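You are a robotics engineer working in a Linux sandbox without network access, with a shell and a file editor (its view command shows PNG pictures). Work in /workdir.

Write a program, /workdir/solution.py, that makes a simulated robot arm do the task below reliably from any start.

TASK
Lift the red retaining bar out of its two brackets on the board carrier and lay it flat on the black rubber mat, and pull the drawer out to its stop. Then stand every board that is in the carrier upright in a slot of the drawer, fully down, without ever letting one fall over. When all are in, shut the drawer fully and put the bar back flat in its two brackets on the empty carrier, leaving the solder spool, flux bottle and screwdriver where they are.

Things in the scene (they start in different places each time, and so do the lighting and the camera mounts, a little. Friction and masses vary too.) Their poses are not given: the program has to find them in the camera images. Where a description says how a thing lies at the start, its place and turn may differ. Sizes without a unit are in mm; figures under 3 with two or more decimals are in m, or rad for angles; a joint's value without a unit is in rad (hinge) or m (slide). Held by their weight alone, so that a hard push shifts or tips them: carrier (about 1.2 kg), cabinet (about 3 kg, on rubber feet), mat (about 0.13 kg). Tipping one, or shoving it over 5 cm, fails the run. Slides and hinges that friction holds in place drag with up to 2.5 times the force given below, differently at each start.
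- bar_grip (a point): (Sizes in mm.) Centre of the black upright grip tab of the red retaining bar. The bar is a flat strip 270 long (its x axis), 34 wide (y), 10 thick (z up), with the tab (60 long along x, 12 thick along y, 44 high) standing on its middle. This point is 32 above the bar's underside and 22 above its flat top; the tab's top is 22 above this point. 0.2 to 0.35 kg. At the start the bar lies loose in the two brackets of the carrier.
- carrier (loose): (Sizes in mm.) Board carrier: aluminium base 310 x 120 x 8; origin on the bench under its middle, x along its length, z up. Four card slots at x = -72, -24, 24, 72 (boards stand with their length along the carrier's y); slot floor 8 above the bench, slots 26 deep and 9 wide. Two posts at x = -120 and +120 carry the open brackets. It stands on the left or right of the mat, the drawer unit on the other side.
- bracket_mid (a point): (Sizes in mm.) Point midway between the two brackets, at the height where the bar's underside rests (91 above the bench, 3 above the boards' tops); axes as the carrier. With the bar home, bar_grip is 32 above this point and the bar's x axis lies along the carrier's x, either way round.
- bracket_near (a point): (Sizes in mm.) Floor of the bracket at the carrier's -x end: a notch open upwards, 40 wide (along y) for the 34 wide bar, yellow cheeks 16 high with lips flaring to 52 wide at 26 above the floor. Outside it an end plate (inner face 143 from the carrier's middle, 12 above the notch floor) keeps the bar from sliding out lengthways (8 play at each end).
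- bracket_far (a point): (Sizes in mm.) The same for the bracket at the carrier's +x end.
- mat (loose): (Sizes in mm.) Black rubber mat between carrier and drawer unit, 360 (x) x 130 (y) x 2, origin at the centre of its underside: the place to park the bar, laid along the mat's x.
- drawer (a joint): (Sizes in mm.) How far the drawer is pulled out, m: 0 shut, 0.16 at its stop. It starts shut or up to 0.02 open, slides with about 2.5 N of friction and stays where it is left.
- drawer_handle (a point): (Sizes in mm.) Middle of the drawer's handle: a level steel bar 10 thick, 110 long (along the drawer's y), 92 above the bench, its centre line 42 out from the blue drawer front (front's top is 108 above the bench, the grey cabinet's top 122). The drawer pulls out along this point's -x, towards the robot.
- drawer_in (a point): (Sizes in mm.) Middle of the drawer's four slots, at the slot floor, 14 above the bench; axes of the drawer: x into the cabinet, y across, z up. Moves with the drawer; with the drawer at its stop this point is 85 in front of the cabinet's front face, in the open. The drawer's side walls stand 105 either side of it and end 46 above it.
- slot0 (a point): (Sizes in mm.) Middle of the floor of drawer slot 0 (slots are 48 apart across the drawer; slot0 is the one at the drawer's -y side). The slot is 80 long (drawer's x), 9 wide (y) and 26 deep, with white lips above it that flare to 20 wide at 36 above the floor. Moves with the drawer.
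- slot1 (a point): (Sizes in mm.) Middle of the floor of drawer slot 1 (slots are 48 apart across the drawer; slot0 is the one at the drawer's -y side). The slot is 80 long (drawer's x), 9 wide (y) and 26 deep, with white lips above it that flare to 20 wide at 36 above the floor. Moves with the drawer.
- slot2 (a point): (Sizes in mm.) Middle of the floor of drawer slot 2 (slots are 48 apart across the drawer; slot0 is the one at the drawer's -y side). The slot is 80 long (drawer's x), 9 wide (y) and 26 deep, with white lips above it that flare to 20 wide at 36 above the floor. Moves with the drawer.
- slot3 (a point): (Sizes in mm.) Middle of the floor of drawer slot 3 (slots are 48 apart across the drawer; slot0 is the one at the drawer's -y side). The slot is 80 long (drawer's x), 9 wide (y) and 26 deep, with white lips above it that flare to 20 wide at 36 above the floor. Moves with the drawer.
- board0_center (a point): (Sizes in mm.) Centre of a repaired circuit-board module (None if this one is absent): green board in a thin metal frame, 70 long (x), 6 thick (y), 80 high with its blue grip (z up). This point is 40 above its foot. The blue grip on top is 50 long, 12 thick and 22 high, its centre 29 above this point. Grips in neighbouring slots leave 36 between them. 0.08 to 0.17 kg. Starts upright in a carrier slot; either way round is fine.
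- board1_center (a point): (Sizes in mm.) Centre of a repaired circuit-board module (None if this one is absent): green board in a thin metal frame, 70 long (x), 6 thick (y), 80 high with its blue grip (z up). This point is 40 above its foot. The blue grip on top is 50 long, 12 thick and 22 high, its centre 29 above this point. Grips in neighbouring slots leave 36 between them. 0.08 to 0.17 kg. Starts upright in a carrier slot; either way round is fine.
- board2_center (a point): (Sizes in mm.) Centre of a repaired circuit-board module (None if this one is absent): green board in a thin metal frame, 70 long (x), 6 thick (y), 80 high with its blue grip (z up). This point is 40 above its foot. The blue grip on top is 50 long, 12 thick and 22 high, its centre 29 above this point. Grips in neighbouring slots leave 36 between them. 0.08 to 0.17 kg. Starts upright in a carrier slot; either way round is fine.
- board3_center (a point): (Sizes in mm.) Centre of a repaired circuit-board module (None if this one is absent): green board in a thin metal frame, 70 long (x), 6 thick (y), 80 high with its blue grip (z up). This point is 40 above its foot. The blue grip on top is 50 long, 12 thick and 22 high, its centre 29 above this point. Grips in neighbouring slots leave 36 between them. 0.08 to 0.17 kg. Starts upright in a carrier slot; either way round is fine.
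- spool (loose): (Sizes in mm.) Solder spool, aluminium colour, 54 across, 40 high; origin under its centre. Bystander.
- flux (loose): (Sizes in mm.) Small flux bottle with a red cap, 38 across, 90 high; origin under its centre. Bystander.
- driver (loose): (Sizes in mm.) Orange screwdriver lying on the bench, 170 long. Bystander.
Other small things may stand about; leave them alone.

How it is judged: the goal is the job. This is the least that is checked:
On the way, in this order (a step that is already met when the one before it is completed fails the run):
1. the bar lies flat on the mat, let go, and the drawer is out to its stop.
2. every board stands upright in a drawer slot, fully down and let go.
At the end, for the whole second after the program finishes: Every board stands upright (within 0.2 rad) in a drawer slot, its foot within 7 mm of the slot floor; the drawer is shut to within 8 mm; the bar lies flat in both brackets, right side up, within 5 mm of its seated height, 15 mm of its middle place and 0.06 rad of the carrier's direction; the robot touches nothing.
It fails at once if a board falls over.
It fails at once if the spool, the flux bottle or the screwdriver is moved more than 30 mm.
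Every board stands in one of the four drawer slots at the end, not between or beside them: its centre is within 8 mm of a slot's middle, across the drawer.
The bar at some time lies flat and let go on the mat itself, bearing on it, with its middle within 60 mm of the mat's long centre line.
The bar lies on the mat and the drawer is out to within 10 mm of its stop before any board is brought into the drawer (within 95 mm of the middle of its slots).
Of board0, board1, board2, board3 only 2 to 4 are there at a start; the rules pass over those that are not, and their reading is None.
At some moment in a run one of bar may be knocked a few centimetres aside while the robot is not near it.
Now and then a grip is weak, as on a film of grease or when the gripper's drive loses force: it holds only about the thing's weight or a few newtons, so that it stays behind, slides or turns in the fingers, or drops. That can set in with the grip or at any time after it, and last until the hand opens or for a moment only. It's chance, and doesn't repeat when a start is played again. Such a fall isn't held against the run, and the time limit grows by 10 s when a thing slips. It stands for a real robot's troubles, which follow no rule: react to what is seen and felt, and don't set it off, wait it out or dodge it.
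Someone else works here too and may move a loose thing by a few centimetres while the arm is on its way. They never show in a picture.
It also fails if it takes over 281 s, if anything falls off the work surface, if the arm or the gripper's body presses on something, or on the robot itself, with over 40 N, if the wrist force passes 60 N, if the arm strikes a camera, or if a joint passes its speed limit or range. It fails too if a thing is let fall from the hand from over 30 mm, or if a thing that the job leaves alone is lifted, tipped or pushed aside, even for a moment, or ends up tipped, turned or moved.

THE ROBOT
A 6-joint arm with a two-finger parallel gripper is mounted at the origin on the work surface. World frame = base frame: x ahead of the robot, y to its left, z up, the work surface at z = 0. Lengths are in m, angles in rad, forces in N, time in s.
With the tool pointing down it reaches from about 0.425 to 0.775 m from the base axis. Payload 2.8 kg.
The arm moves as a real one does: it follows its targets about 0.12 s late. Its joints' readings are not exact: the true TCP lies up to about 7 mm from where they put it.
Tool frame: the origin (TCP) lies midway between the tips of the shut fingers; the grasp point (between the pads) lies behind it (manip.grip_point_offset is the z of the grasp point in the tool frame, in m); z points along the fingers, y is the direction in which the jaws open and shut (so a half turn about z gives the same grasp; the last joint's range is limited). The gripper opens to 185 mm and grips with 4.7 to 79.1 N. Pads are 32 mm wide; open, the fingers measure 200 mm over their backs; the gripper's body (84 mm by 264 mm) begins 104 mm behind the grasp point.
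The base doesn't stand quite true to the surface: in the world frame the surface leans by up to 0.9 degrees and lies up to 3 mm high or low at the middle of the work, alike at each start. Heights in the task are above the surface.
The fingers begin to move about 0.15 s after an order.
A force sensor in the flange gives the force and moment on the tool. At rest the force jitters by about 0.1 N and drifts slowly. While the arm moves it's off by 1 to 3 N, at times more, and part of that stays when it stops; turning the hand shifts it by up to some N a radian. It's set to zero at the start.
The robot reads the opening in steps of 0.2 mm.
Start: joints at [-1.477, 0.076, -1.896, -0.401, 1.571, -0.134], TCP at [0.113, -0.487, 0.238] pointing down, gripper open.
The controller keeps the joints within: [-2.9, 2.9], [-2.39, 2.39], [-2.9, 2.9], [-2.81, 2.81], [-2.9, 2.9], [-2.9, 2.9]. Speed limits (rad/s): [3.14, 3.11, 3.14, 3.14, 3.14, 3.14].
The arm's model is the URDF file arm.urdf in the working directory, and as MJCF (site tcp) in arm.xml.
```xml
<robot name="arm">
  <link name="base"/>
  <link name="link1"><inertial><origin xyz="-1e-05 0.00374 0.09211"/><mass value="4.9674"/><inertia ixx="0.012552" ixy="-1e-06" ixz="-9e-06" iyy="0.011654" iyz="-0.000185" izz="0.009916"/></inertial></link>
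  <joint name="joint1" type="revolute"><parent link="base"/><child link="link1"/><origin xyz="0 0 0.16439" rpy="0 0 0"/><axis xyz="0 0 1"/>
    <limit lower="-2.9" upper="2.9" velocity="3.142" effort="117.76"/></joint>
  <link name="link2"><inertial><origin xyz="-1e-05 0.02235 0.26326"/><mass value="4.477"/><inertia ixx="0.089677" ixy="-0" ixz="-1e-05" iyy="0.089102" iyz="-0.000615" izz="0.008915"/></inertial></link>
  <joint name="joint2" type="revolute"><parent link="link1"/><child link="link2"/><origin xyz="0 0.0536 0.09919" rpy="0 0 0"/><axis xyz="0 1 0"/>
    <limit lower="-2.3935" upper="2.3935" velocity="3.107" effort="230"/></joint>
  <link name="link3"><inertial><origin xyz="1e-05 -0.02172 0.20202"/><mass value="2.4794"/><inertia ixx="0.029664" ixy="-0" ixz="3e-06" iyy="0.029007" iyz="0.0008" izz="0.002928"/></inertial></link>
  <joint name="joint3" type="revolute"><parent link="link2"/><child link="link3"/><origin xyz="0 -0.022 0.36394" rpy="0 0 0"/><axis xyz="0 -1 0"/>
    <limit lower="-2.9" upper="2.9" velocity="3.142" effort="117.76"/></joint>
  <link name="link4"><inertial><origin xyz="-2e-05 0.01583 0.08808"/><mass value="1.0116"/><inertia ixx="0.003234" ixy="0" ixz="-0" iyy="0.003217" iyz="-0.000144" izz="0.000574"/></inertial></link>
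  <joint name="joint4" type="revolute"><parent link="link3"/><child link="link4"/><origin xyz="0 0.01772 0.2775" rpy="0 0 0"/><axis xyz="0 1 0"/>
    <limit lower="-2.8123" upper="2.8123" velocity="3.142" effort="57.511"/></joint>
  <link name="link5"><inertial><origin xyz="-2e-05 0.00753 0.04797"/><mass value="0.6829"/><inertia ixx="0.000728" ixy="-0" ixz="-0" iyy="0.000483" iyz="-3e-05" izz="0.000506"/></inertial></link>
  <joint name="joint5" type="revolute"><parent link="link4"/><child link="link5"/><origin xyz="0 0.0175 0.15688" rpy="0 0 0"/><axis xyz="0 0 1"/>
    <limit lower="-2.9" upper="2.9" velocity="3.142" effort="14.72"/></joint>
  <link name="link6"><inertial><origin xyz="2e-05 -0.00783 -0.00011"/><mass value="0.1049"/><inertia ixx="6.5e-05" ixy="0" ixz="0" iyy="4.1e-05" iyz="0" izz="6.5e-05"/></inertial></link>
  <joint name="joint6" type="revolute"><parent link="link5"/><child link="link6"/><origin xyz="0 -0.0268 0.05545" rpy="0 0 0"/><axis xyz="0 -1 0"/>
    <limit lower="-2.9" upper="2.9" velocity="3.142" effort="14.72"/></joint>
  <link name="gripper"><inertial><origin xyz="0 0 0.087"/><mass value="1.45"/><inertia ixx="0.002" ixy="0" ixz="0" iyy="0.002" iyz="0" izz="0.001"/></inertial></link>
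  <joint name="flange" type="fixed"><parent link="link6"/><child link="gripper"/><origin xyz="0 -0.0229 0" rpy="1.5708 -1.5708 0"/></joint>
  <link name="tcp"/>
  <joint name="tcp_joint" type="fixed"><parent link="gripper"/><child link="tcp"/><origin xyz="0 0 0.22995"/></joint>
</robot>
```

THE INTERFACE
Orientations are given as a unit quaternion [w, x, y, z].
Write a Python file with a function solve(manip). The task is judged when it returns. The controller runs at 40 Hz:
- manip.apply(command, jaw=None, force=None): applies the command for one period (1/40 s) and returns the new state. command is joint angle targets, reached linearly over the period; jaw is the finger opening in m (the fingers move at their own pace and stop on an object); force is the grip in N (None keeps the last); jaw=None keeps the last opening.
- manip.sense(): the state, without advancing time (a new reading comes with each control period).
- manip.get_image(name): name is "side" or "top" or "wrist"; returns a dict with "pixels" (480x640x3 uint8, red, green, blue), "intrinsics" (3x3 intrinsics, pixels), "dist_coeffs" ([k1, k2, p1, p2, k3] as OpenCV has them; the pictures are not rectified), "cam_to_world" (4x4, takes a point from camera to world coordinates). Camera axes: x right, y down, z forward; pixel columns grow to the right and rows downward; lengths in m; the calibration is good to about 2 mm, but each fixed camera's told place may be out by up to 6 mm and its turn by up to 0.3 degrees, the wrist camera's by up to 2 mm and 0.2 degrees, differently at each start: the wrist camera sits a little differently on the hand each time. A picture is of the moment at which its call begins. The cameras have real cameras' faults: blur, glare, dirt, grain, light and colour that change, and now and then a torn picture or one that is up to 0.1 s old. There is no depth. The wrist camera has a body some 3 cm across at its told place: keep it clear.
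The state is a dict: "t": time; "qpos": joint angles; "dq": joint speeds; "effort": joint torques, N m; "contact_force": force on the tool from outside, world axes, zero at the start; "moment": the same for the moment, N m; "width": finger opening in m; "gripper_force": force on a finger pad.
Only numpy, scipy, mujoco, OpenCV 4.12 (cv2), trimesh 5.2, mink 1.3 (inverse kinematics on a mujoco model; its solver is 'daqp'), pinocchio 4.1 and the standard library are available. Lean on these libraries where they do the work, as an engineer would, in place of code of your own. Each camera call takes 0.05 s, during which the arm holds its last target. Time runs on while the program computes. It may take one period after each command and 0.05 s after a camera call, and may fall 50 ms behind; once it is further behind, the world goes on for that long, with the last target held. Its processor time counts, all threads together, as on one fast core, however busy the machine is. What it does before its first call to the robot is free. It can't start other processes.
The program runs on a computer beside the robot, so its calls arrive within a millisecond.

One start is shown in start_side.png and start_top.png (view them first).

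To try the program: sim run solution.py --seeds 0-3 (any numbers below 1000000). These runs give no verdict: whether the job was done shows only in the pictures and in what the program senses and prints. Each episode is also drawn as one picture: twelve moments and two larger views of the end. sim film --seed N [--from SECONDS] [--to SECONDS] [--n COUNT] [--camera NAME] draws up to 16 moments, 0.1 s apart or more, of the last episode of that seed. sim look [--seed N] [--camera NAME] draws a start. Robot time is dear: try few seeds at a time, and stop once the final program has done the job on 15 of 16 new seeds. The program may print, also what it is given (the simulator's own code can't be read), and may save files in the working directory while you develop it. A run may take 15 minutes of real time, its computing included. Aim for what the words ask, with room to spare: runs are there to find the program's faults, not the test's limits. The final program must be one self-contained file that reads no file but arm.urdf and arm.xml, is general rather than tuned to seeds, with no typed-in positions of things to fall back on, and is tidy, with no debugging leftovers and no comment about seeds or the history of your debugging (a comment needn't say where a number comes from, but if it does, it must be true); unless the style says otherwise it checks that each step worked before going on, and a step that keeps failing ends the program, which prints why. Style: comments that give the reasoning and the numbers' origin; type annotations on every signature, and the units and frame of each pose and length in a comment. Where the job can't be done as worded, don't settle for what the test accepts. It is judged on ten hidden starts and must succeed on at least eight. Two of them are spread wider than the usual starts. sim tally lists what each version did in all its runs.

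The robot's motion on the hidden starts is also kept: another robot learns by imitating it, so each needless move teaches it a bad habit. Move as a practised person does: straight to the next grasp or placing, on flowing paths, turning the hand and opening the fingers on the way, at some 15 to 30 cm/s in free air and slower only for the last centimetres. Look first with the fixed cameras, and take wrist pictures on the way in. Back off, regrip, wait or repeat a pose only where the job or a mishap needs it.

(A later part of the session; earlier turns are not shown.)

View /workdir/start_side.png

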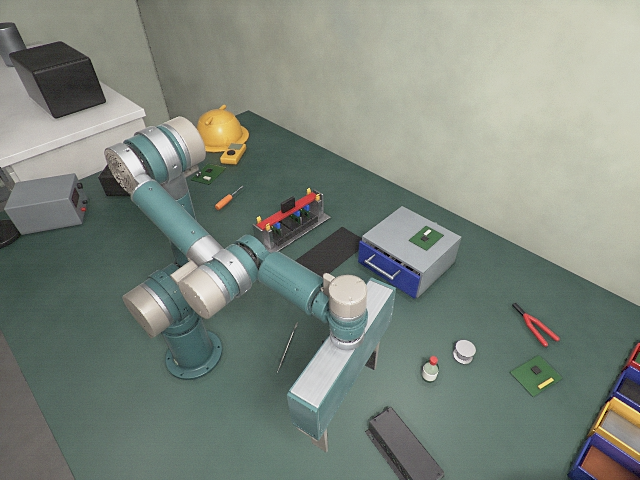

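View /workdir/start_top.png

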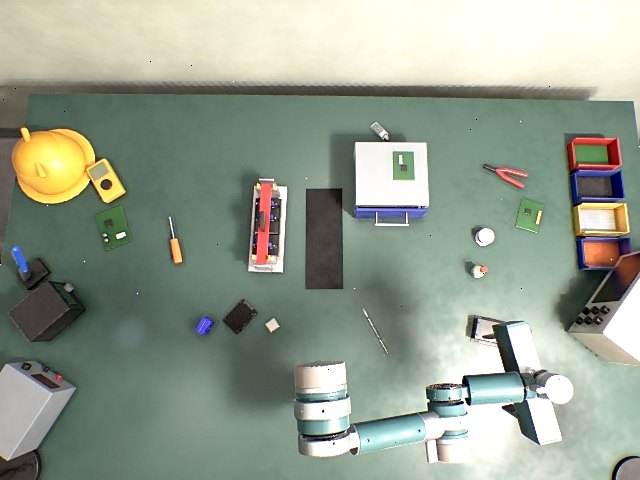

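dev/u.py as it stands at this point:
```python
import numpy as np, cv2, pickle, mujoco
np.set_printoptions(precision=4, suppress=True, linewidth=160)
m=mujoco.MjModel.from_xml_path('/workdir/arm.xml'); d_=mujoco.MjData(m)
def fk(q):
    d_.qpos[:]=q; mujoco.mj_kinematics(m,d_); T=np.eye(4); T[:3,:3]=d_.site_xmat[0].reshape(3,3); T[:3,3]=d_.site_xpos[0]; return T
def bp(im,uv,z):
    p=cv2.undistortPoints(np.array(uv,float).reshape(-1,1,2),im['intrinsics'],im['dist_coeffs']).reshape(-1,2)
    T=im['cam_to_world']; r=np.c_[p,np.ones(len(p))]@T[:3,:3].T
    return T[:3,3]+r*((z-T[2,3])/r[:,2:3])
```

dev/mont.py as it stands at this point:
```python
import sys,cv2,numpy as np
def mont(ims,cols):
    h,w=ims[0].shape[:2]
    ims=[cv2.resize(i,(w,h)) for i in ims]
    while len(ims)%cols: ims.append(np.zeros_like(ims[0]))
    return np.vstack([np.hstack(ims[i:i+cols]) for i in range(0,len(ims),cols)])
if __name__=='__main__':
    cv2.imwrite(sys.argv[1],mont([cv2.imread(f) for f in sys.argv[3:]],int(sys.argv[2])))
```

```bash
cd /workdir; python - <<'E'
import sys; sys.path.insert(0,'dev')
from u import *; from mont import mont
log,ims=pickle.load(open('data/p2.pkl','rb'))
def show(a,b,k):
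  for qc,s in [l for l in log if a<=l[1]['t']<=b][::k]:
    print('%.3f'%s['t'],fk(qc)[:3,3]*1000,(fk(s['qpos'])[:3,3]-fk(qc)[:3,3])*1000,s['contact_force'].round(1),s['moment'].round(2),'%.4f %.1f'%(s['width'],s['gripper_force']))
np.set_printoptions(precision=2)
show(9.3,10.4,2);print();show(16.1,21.6,5);print();show(32.7,34.5,2)
I={i['tag']:i for i in ims}
z=lambda t,a,b,c,d,k:cv2.resize(I[t]['pixels'][a:b,c:d,::-1],None,fx=k,fy=k,interpolation=cv2.INTER_CUBIC)
cv2.imwrite('/tmp/m.png',np.vstack([z('dr14',150,340,100,500,4),z('dr20r',60,260,100,500,4)]))
cv2.imwrite('/tmp/m2.png',np.vstack([z('car12',130,370,20,640,3),z('bgrasp',140,390,20,640,3)]))
E
python -c "import matplotlib"
```

View /tmp/m.png

View /tmp/m2.png

```text
9.300 [660.  -5.  25.] [0.06 0.04 2.44] [-7.8 -5.3 -2.2] [-0.17  0.27  0.07] 0.0119 39.8
9.350 [660.  -5.  24.] [0.05 0.   2.36] [-7.2 -5.1 -2.3] [-0.17  0.26  0.05] 0.0119 39.8
9.400 [660.  -5.  23.] [ 0.05 -0.    2.31] [-8.  -5.2 -2.1] [-0.16  0.27  0.08] 0.0119 39.8
9.450 [660.  -5.  22.] [ 0.05 -0.01  2.29] [-8.  -5.1 -2.1] [-0.15  0.27  0.06] 0.0119 39.8
9.500 [660.  -5.  21.] [ 0.04 -0.02  2.26] [-7.9 -5.1 -2.5] [-0.16  0.26  0.06] 0.0119 39.8
9.550 [660.  -5.  20.] [ 0.03 -0.01  2.24] [-7.8 -5.2 -2.3] [-0.17  0.28  0.06] 0.0119 39.8
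9.600 [660.  -5.  19.] [ 0.02 -0.01  2.23] [-7.6 -5.6 -1.6] [-0.17  0.26  0.07] 0.0119 39.8
9.650 [660.  -5.  18.] [ 0.02 -0.01  2.22] [-7.8 -5.9 -1.8] [-0.17  0.29  0.06] 0.0119 39.8
9.700 [660.  -5.  17.] [ 0.05 -0.02  2.25] [-9.4 -5.9 -0.2] [-0.17  0.37  0.07] 0.0119 39.8
9.750 [660.   -5.   18.7] [ 0.61 -0.12  0.3 ] [-17.8  -6.1  13.8] [0.04 2.45 0.15] 0.0119 39.9
9.800 [660.   -5.   18.7] [ 0.92 -0.14  0.3 ] [-15.9  -4.9  13.2] [0.23 2.21 0.12] 0.0119 39.9
9.850 [660.   -5.   18.7] [ 0.93 -0.14  0.3 ] [-15.8  -5.1  13.7] [0.2  2.22 0.12] 0.0119 39.9
9.900 [660.   -5.   18.7] [ 0.93 -0.14  0.3 ] [-16.   -5.   13.5] [0.19 2.22 0.12] 0.0119 39.9
9.950 [660.   -5.   18.7] [ 0.92 -0.14  0.3 ] [-15.9  -5.1  13.8] [0.19 2.23 0.13] 0.0119 39.9
10.000 [660.   -5.   18.7] [ 0.92 -0.14  0.3 ] [-15.8  -5.2  13.6] [0.19 2.23 0.11] 0.0119 39.9
10.050 [660.   -5.   18.7] [ 0.92 -0.14  0.3 ] [-16.   -5.3  13.5] [0.2  2.24 0.12] 0.0119 39.9
10.100 [660.   -5.   18.7] [ 0.93 -0.14  0.31] [-16.   -5.3  13.7] [0.21 2.21 0.12] 0.0119 39.9
10.150 [660.   -5.   18.7] [ 0.76 -0.14  0.08] [-7.6 -4.6 -0.5] [-0.13  0.27  0.07] 0.0159 0.0
10.200 [660.   -5.   18.7] [ 0.72 -0.14  0.03] [-8.1 -5.1 -1.1] [-0.15  0.3   0.06] 0.0235 0.0
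10.250 [660.   -5.   18.7] [ 0.76 -0.15  0.08] [-8.2 -5.3 -0.1] [-0.17  0.29  0.07] 0.0322 0.0
10.300 [660.   -5.   18.7] [ 0.8  -0.17  0.13] [-7.5 -5.7  0.6] [-0.19  0.24  0.06] 0.0374 0.0
10.350 [660.   -5.   18.7] [ 0.79 -0.17  0.12] [-7.7 -5.7  0.3] [-0.19  0.26  0.06] 0.0390 0.0
10.400 [660.   -5.   18.7] [ 0.77 -0.16  0.09] [-7.9 -5.3 -0.1] [-0.18  0.28  0.05] 0.0396 0.0

16.100 [502.5 410.   80. ] [0.32 0.04 0.11] [ -3.4 -12.2   0.2] [-0.41  0.13  0.12] 0.0400 0.0
16.225 [502.5 410.   80. ] [0.36 0.07 0.15] [ -3.6 -12.3  -0. ] [-0.42  0.16  0.12] 0.0400 0.0
16.350 [502.5 410.   80. ] [ 0.12 -0.1  -0.11] [ -4.1 -12.6   0.3] [-0.42  0.17  0.12] 0.0241 0.0
16.475 [502.5 410.   80. ] [-0.06 -0.14 -0.26] [ -2.5 -12.9   0.1] [-0.62 -0.14  0.1 ] 0.0096 15.0
16.600 [502.5 410.   80. ] [-0.06 -0.14 -0.26] [ -2.5 -13.3   0.3] [-0.6  -0.06  0.09] 0.0096 15.0
16.775 [502.5 410.   80. ] [-0.06 -0.14 -0.26] [ -2.6 -13.2   0.2] [-0.61 -0.08  0.11] 0.0096 15.0
16.900 [500.5  409.86  80.  ] [ 1.94 -0.   -0.26] [ -2.3 -12.9   0.2] [-0.59 -0.08  0.12] 0.0096 15.0
17.025 [495.52 409.51  80.  ] [ 5.75  0.26 -0.36] [  1.  -13.    6.1] [-0.54 -0.89  0.06] 0.0096 15.0
17.150 [490.53 409.16  80.  ] [ 5.23  0.18 -0.32] [ -0.  -12.    4.6] [-0.33 -0.75  0.07] 0.0096 15.0
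17.275 [485.54 408.81  80.  ] [ 4.58  0.11 -0.29] [  0.9 -12.6   3.5] [-0.37 -0.76  0.08] 0.0096 15.0
17.400 [480.55 408.46  80.  ] [ 4.41  0.08 -0.25] [  0.1 -12.5   2.9] [-0.34 -0.76  0.08] 0.0096 15.0
17.525 [475.57 408.11  80.  ] [ 4.38  0.05 -0.23] [  0.3 -11.6   1.8] [-0.33 -0.76  0.07] 0.0096 15.0
17.650 [470.58 407.76  80.  ] [ 4.38  0.03 -0.21] [  0.4 -12.    1.6] [-0.3  -0.75  0.1 ] 0.0096 15.0
17.775 [465.59 407.41  80.  ] [ 4.4   0.01 -0.17] [  0.3 -11.6   1.8] [-0.27 -0.75  0.1 ] 0.0096 15.0
17.900 [460.6  407.06  80.  ] [ 4.4  -0.   -0.16] [  0.7 -12.2   1.7] [-0.43 -0.76  0.11] 0.0096 15.0
18.025 [455.62 406.71  80.  ] [ 4.42 -0.01 -0.14] [  0.7 -13.1   2.1] [-0.53 -0.78  0.11] 0.0096 15.0
18.150 [450.63 406.36  80.  ] [ 4.45 -0.02 -0.12] [  0.4 -13.5   1.7] [-0.64 -0.79  0.1 ] 0.0096 15.0
18.275 [445.64 406.01  80.  ] [ 4.48 -0.03 -0.1 ] [  0.8 -14.1   1.9] [-0.75 -0.78  0.1 ] 0.0096 15.0
18.400 [440.65 405.66  80.  ] [ 4.49 -0.04 -0.09] [  0.9 -14.4   2.2] [-0.87 -0.78  0.11] 0.0096 15.0
18.525 [435.66 405.31  80.  ] [ 4.52 -0.04 -0.07] [  0.6 -15.2   2.7] [-1.   -0.79  0.1 ] 0.0096 15.0
18.650 [430.68 404.96  80.  ] [ 4.53 -0.05 -0.06] [  0.5 -15.1   1.9] [-1.14 -0.8   0.09] 0.0096 15.0
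18.775 [425.69 404.61  80.  ] [ 4.55 -0.06 -0.05] [  1.  -15.8   2.8] [-1.22 -0.84  0.09] 0.0096 15.0
18.900 [420.7  404.26  80.  ] [ 4.57 -0.08 -0.03] [  1.3 -16.2   2.5] [-1.28 -0.83  0.11] 0.0096 15.0
19.025 [415.71 403.91  80.  ] [ 4.59 -0.09 -0.02] [  0.9 -16.6   2.7] [-1.32 -0.84  0.11] 0.0096 15.0
19.150 [410.73 403.57  80.  ] [ 4.61 -0.11 -0.01] [  0.8 -16.8   3. ] [-1.36 -0.84  0.11] 0.0096 15.0
19.275 [405.74 403.22  80.  ] [ 4.62 -0.12  0.  ] [  0.5 -16.6   2.9] [-1.39 -0.84  0.1 ] 0.0096 15.0
19.400 [400.75 402.87  80.  ] [ 4.64 -0.14  0.02] [  0.6 -17.3   2.6] [-1.45 -0.84  0.1 ] 0.0096 15.0
19.525 [395.76 402.52  80.  ] [ 4.66 -0.15  0.03] [  1.  -17.2   3.4] [-1.46 -0.85  0.1 ] 0.0096 15.0
19.650 [390.77 402.17  80.  ] [ 4.68 -0.16  0.04] [  0.7 -16.6   4. ] [-1.51 -0.82  0.1 ] 0.0096 15.0
19.775 [385.79 401.82  80.  ] [ 4.69 -0.17  0.05] [  0.8 -17.2   3.7] [-1.52 -0.83  0.1 ] 0.0096 15.0
19.900 [380.8  401.47  80.  ] [ 4.7  -0.18  0.06] [  0.3 -17.5   3.9] [-1.58 -0.85  0.11] 0.0096 15.0
20.025 [375.81 401.12  80.  ] [ 4.7  -0.19  0.06] [  1.  -17.5   3.9] [-1.62 -0.85  0.1 ] 0.0096 15.0
20.150 [370.82 400.77  80.  ] [ 4.72 -0.2   0.07] [  1.2 -18.1   4.4] [-1.63 -0.86  0.1 ] 0.0096 15.0
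20.275 [365.84 400.42  80.  ] [ 4.71 -0.2   0.06] [  1.1 -18.2   3.6] [-1.63 -0.85  0.09] 0.0096 15.0
20.400 [360.85 400.07  80.  ] [ 4.63 -0.23 -0.02] [  0.8 -17.4   3.8] [-1.58 -0.84  0.1 ] 0.0096 15.0
20.525 [355.86 399.72  80.  ] [ 4.54 -0.27 -0.11] [  1.  -17.8   3.2] [-1.55 -0.83  0.11] 0.0096 15.0
20.650 [350.87 399.37  80.  ] [ 4.47 -0.29 -0.18] [  1.2 -17.3   2.5] [-1.53 -0.84  0.09] 0.0096 15.0
20.775 [345.88 399.02  80.  ] [ 4.39 -0.32 -0.26] [  0.4 -17.1   2.5] [-1.49 -0.83  0.08] 0.0096 15.0
20.900 [340.9  398.67  80.  ] [5.2  0.21 0.35] [  6.3 -11.9  -3.9] [-0.29 -2.11  0.07] 0.0096 15.0
21.025 [335.91 398.32  80.  ] [5.26 0.24 0.32] [  6.2 -11.7  -1.8] [-0.3  -2.14  0.07] 0.0096 15.0
21.150 [332.92 398.11  80.  ] [3.27 0.11 0.33] [  6.4 -11.8  -1.3] [-0.33 -2.08  0.07] 0.0096 15.0
21.275 [332.92 398.11  80.  ] [ 0.64 -0.09  0.34] [  5.9 -11.8  -1.2] [-0.33 -2.03  0.05] 0.0096 15.0
21.450 [332.92 398.11  80.  ] [ 0.55 -0.08  0.35] [  6.2 -12.1  -1.4] [-0.38 -2.06  0.08] 0.0096 15.0
21.575 [332.92 398.11  80.  ] [-1.02  0.62 -0.09] [ -3.6 -12.   -0.6] [-0.4   0.15  0.13] 0.0173 0.0

32.700 [ 514.71 -168.34   66.  ] [-0.02  0.   -0.02] [ -4.6 -12.2   0.6] [-0.39  0.18  0.12] 0.0400 0.0
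32.800 [ 514.71 -168.34   66.  ] [ 0.02 -0.02  0.02] [ -4.8 -12.2   0.4] [-0.4   0.19  0.12] 0.0400 0.0
32.850 [ 514.71 -168.34   66.  ] [ 0.02 -0.01  0.01] [ -5.2 -12.4   0.6] [-0.39  0.19  0.14] 0.0400 0.0
32.900 [ 514.71 -168.34   66.  ] [ 0.02 -0.01  0.02] [ -5.  -12.    0.7] [-0.39  0.18  0.13] 0.0400 0.0
32.950 [ 514.71 -168.34   66.  ] [ 0.02 -0.01  0.02] [ -4.7 -12.1   0.5] [-0.4   0.18  0.12] 0.0386 0.0
33.000 [ 514.71 -168.34   66.  ] [ 0.02 -0.01  0.02] [ -4.9 -12.2   0.8] [-0.38  0.18  0.13] 0.0324 0.0
33.050 [ 514.71 -168.34   66.  ] [ 0.02 -0.01  0.02] [ -4.9 -12.1   0.8] [-0.39  0.2   0.12] 0.0241 0.0
33.100 [ 514.71 -168.34   66.  ] [ 0.02 -0.01  0.02] [ -5.  -12.1   0.9] [-0.39  0.19  0.11] 0.0151 0.0
33.150 [ 514.71 -168.34   66.  ] [ 0.02 -0.02  0.02] [ -4.6 -12.2   0.7] [-0.41  0.19  0.12] 0.0119 30.0
33.200 [ 514.71 -168.34   66.  ] [ 0.02 -0.02  0.02] [ -4.8 -12.4   0.7] [-0.44  0.19  0.12] 0.0119 30.0
33.250 [ 514.71 -168.34   66.  ] [ 0.02 -0.02  0.02] [ -4.8 -12.1   0.8] [-0.41  0.2   0.14] 0.0119 30.0
33.300 [ 514.71 -168.34   66.  ] [ 0.02 -0.02  0.02] [ -4.8 -12.3   0.6] [-0.41  0.2   0.12] 0.0119 30.0
33.350 [ 514.71 -168.34   66.  ] [ 0.02 -0.02  0.02] [ -4.7 -12.3   0.8] [-0.42  0.21  0.13] 0.0119 30.0
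33.400 [ 514.71 -168.34   66.  ] [ 0.02 -0.02  0.02] [ -4.7 -12.1   0.6] [-0.41  0.2   0.12] 0.0119 30.0
33.500 [ 514.71 -168.34   67.5 ] [ 0.02 -0.02 -1.49] [ -4.7 -12.3   0.9] [-0.42  0.19  0.13] 0.0119 30.0
33.550 [ 514.71 -168.34   71.76] [ 0.02 -0.02 -5.73] [ -4.7 -12.2   0.7] [-0.43  0.18  0.12] 0.0119 30.0
33.600 [ 514.71 -168.34   78.37] [ -0.59   0.27 -12.18] [ -3.1 -12.9  -0.8] [-0.46  0.05  0.11] 0.0119 30.0
33.650 [ 514.71 -168.34   86.94] [ -2.39   1.12 -19.28] [ -2.9 -12.3  -2.3] [-0.47 -0.07  0.1 ] 0.0119 30.0
33.700 [ 514.71 -168.34   97.08] [ -3.88   1.83 -25.13] [ -2.9 -11.6  -3.1] [-0.43 -0.34  0.12] 0.0119 30.0
33.750 [ 514.71 -168.34  108.4 ] [ -4.11   1.95 -28.94] [ -2.2 -12.7  -4.2] [-0.47 -0.48  0.13] 0.0119 30.0
33.800 [ 514.71 -168.34  120.5 ] [ -3.89   1.82 -31.34] [ -3.5 -12.8  -1.5] [-0.38  0.16  0.13] 0.0119 30.0
33.850 [ 514.71 -168.34  133.  ] [ -3.63   1.7  -32.76] [ -3.7 -13.4  -1.2] [-0.41  0.19  0.14] 0.0119 30.0
33.900 [ 514.71 -168.34  145.5 ] [ -3.26   1.53 -33.17] [ -3.7 -12.6  -1.1] [-0.4   0.14  0.11] 0.0119 30.0
33.950 [ 514.71 -168.34  157.6 ] [ -2.86   1.34 -32.64] [ -4.8 -12.4  -0.2] [-0.41  0.17  0.14] 0.0119 30.0
34.000 [ 514.71 -168.34  168.92] [ -2.46   1.16 -31.21] [ -4.2 -12.6   0.4] [-0.4   0.13  0.12] 0.0119 30.0
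34.050 [ 514.71 -168.34  179.06] [ -2.08   0.98 -28.87] [ -4.4 -11.9  -0.7] [-0.38  0.17  0.12] 0.0119 30.0
34.100 [ 514.71 -168.34  187.63] [ -1.72   0.8  -25.65] [ -4.8 -12.4   0.3] [-0.41  0.18  0.12] 0.0119 30.0
34.150 [ 514.71 -168.34  194.24] [ -1.37   0.64 -21.55] [ -3.9 -12.3   0. ] [-0.39  0.15  0.12] 0.0119 30.0
34.200 [ 514.71 -168.34  198.5 ] [ -1.04   0.49 -16.54] [ -4.7 -12.4  -0.9] [-0.39  0.18  0.13] 0.0119 30.0
34.250 [ 514.71 -168.34  200.  ] [ -0.72   0.33 -10.64] [ -5.1 -12.7   0.3] [-0.39  0.18  0.13] 0.0119 30.0
34.300 [ 514.71 -168.34  200.  ] [-0.4   0.19 -5.47] [ -5.  -11.9   0.1] [-0.38  0.17  0.13] 0.0119 30.0
34.350 [ 514.71 -168.34  200.  ] [-0.35  0.16 -2.87] [ -3.9 -12.3   0. ] [-0.39  0.14  0.12] 0.0119 30.0
34.400 [ 514.71 -168.34  200.  ] [-0.65  0.3  -2.28] [ -4.4 -12.3  -1. ] [-0.4   0.15  0.12] 0.0119 30.0
34.450 [ 514.71 -168.34  200.  ] [-1.06  0.5  -2.52] [ -5.  -12.3  -1.3] [-0.4   0.18  0.13] 0.0119 30.0
34.500 [ 514.71 -168.34  200.  ] [-1.25  0.58 -2.62] [ -4.8 -12.1  -0.9] [-0.37  0.17  0.13] 0.0119 30.0
Traceback (most recent call last):
  File "<string>", line 1, in <module>
    import matplotlib
ModuleNotFoundError: No module named 'matplotlib'
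```

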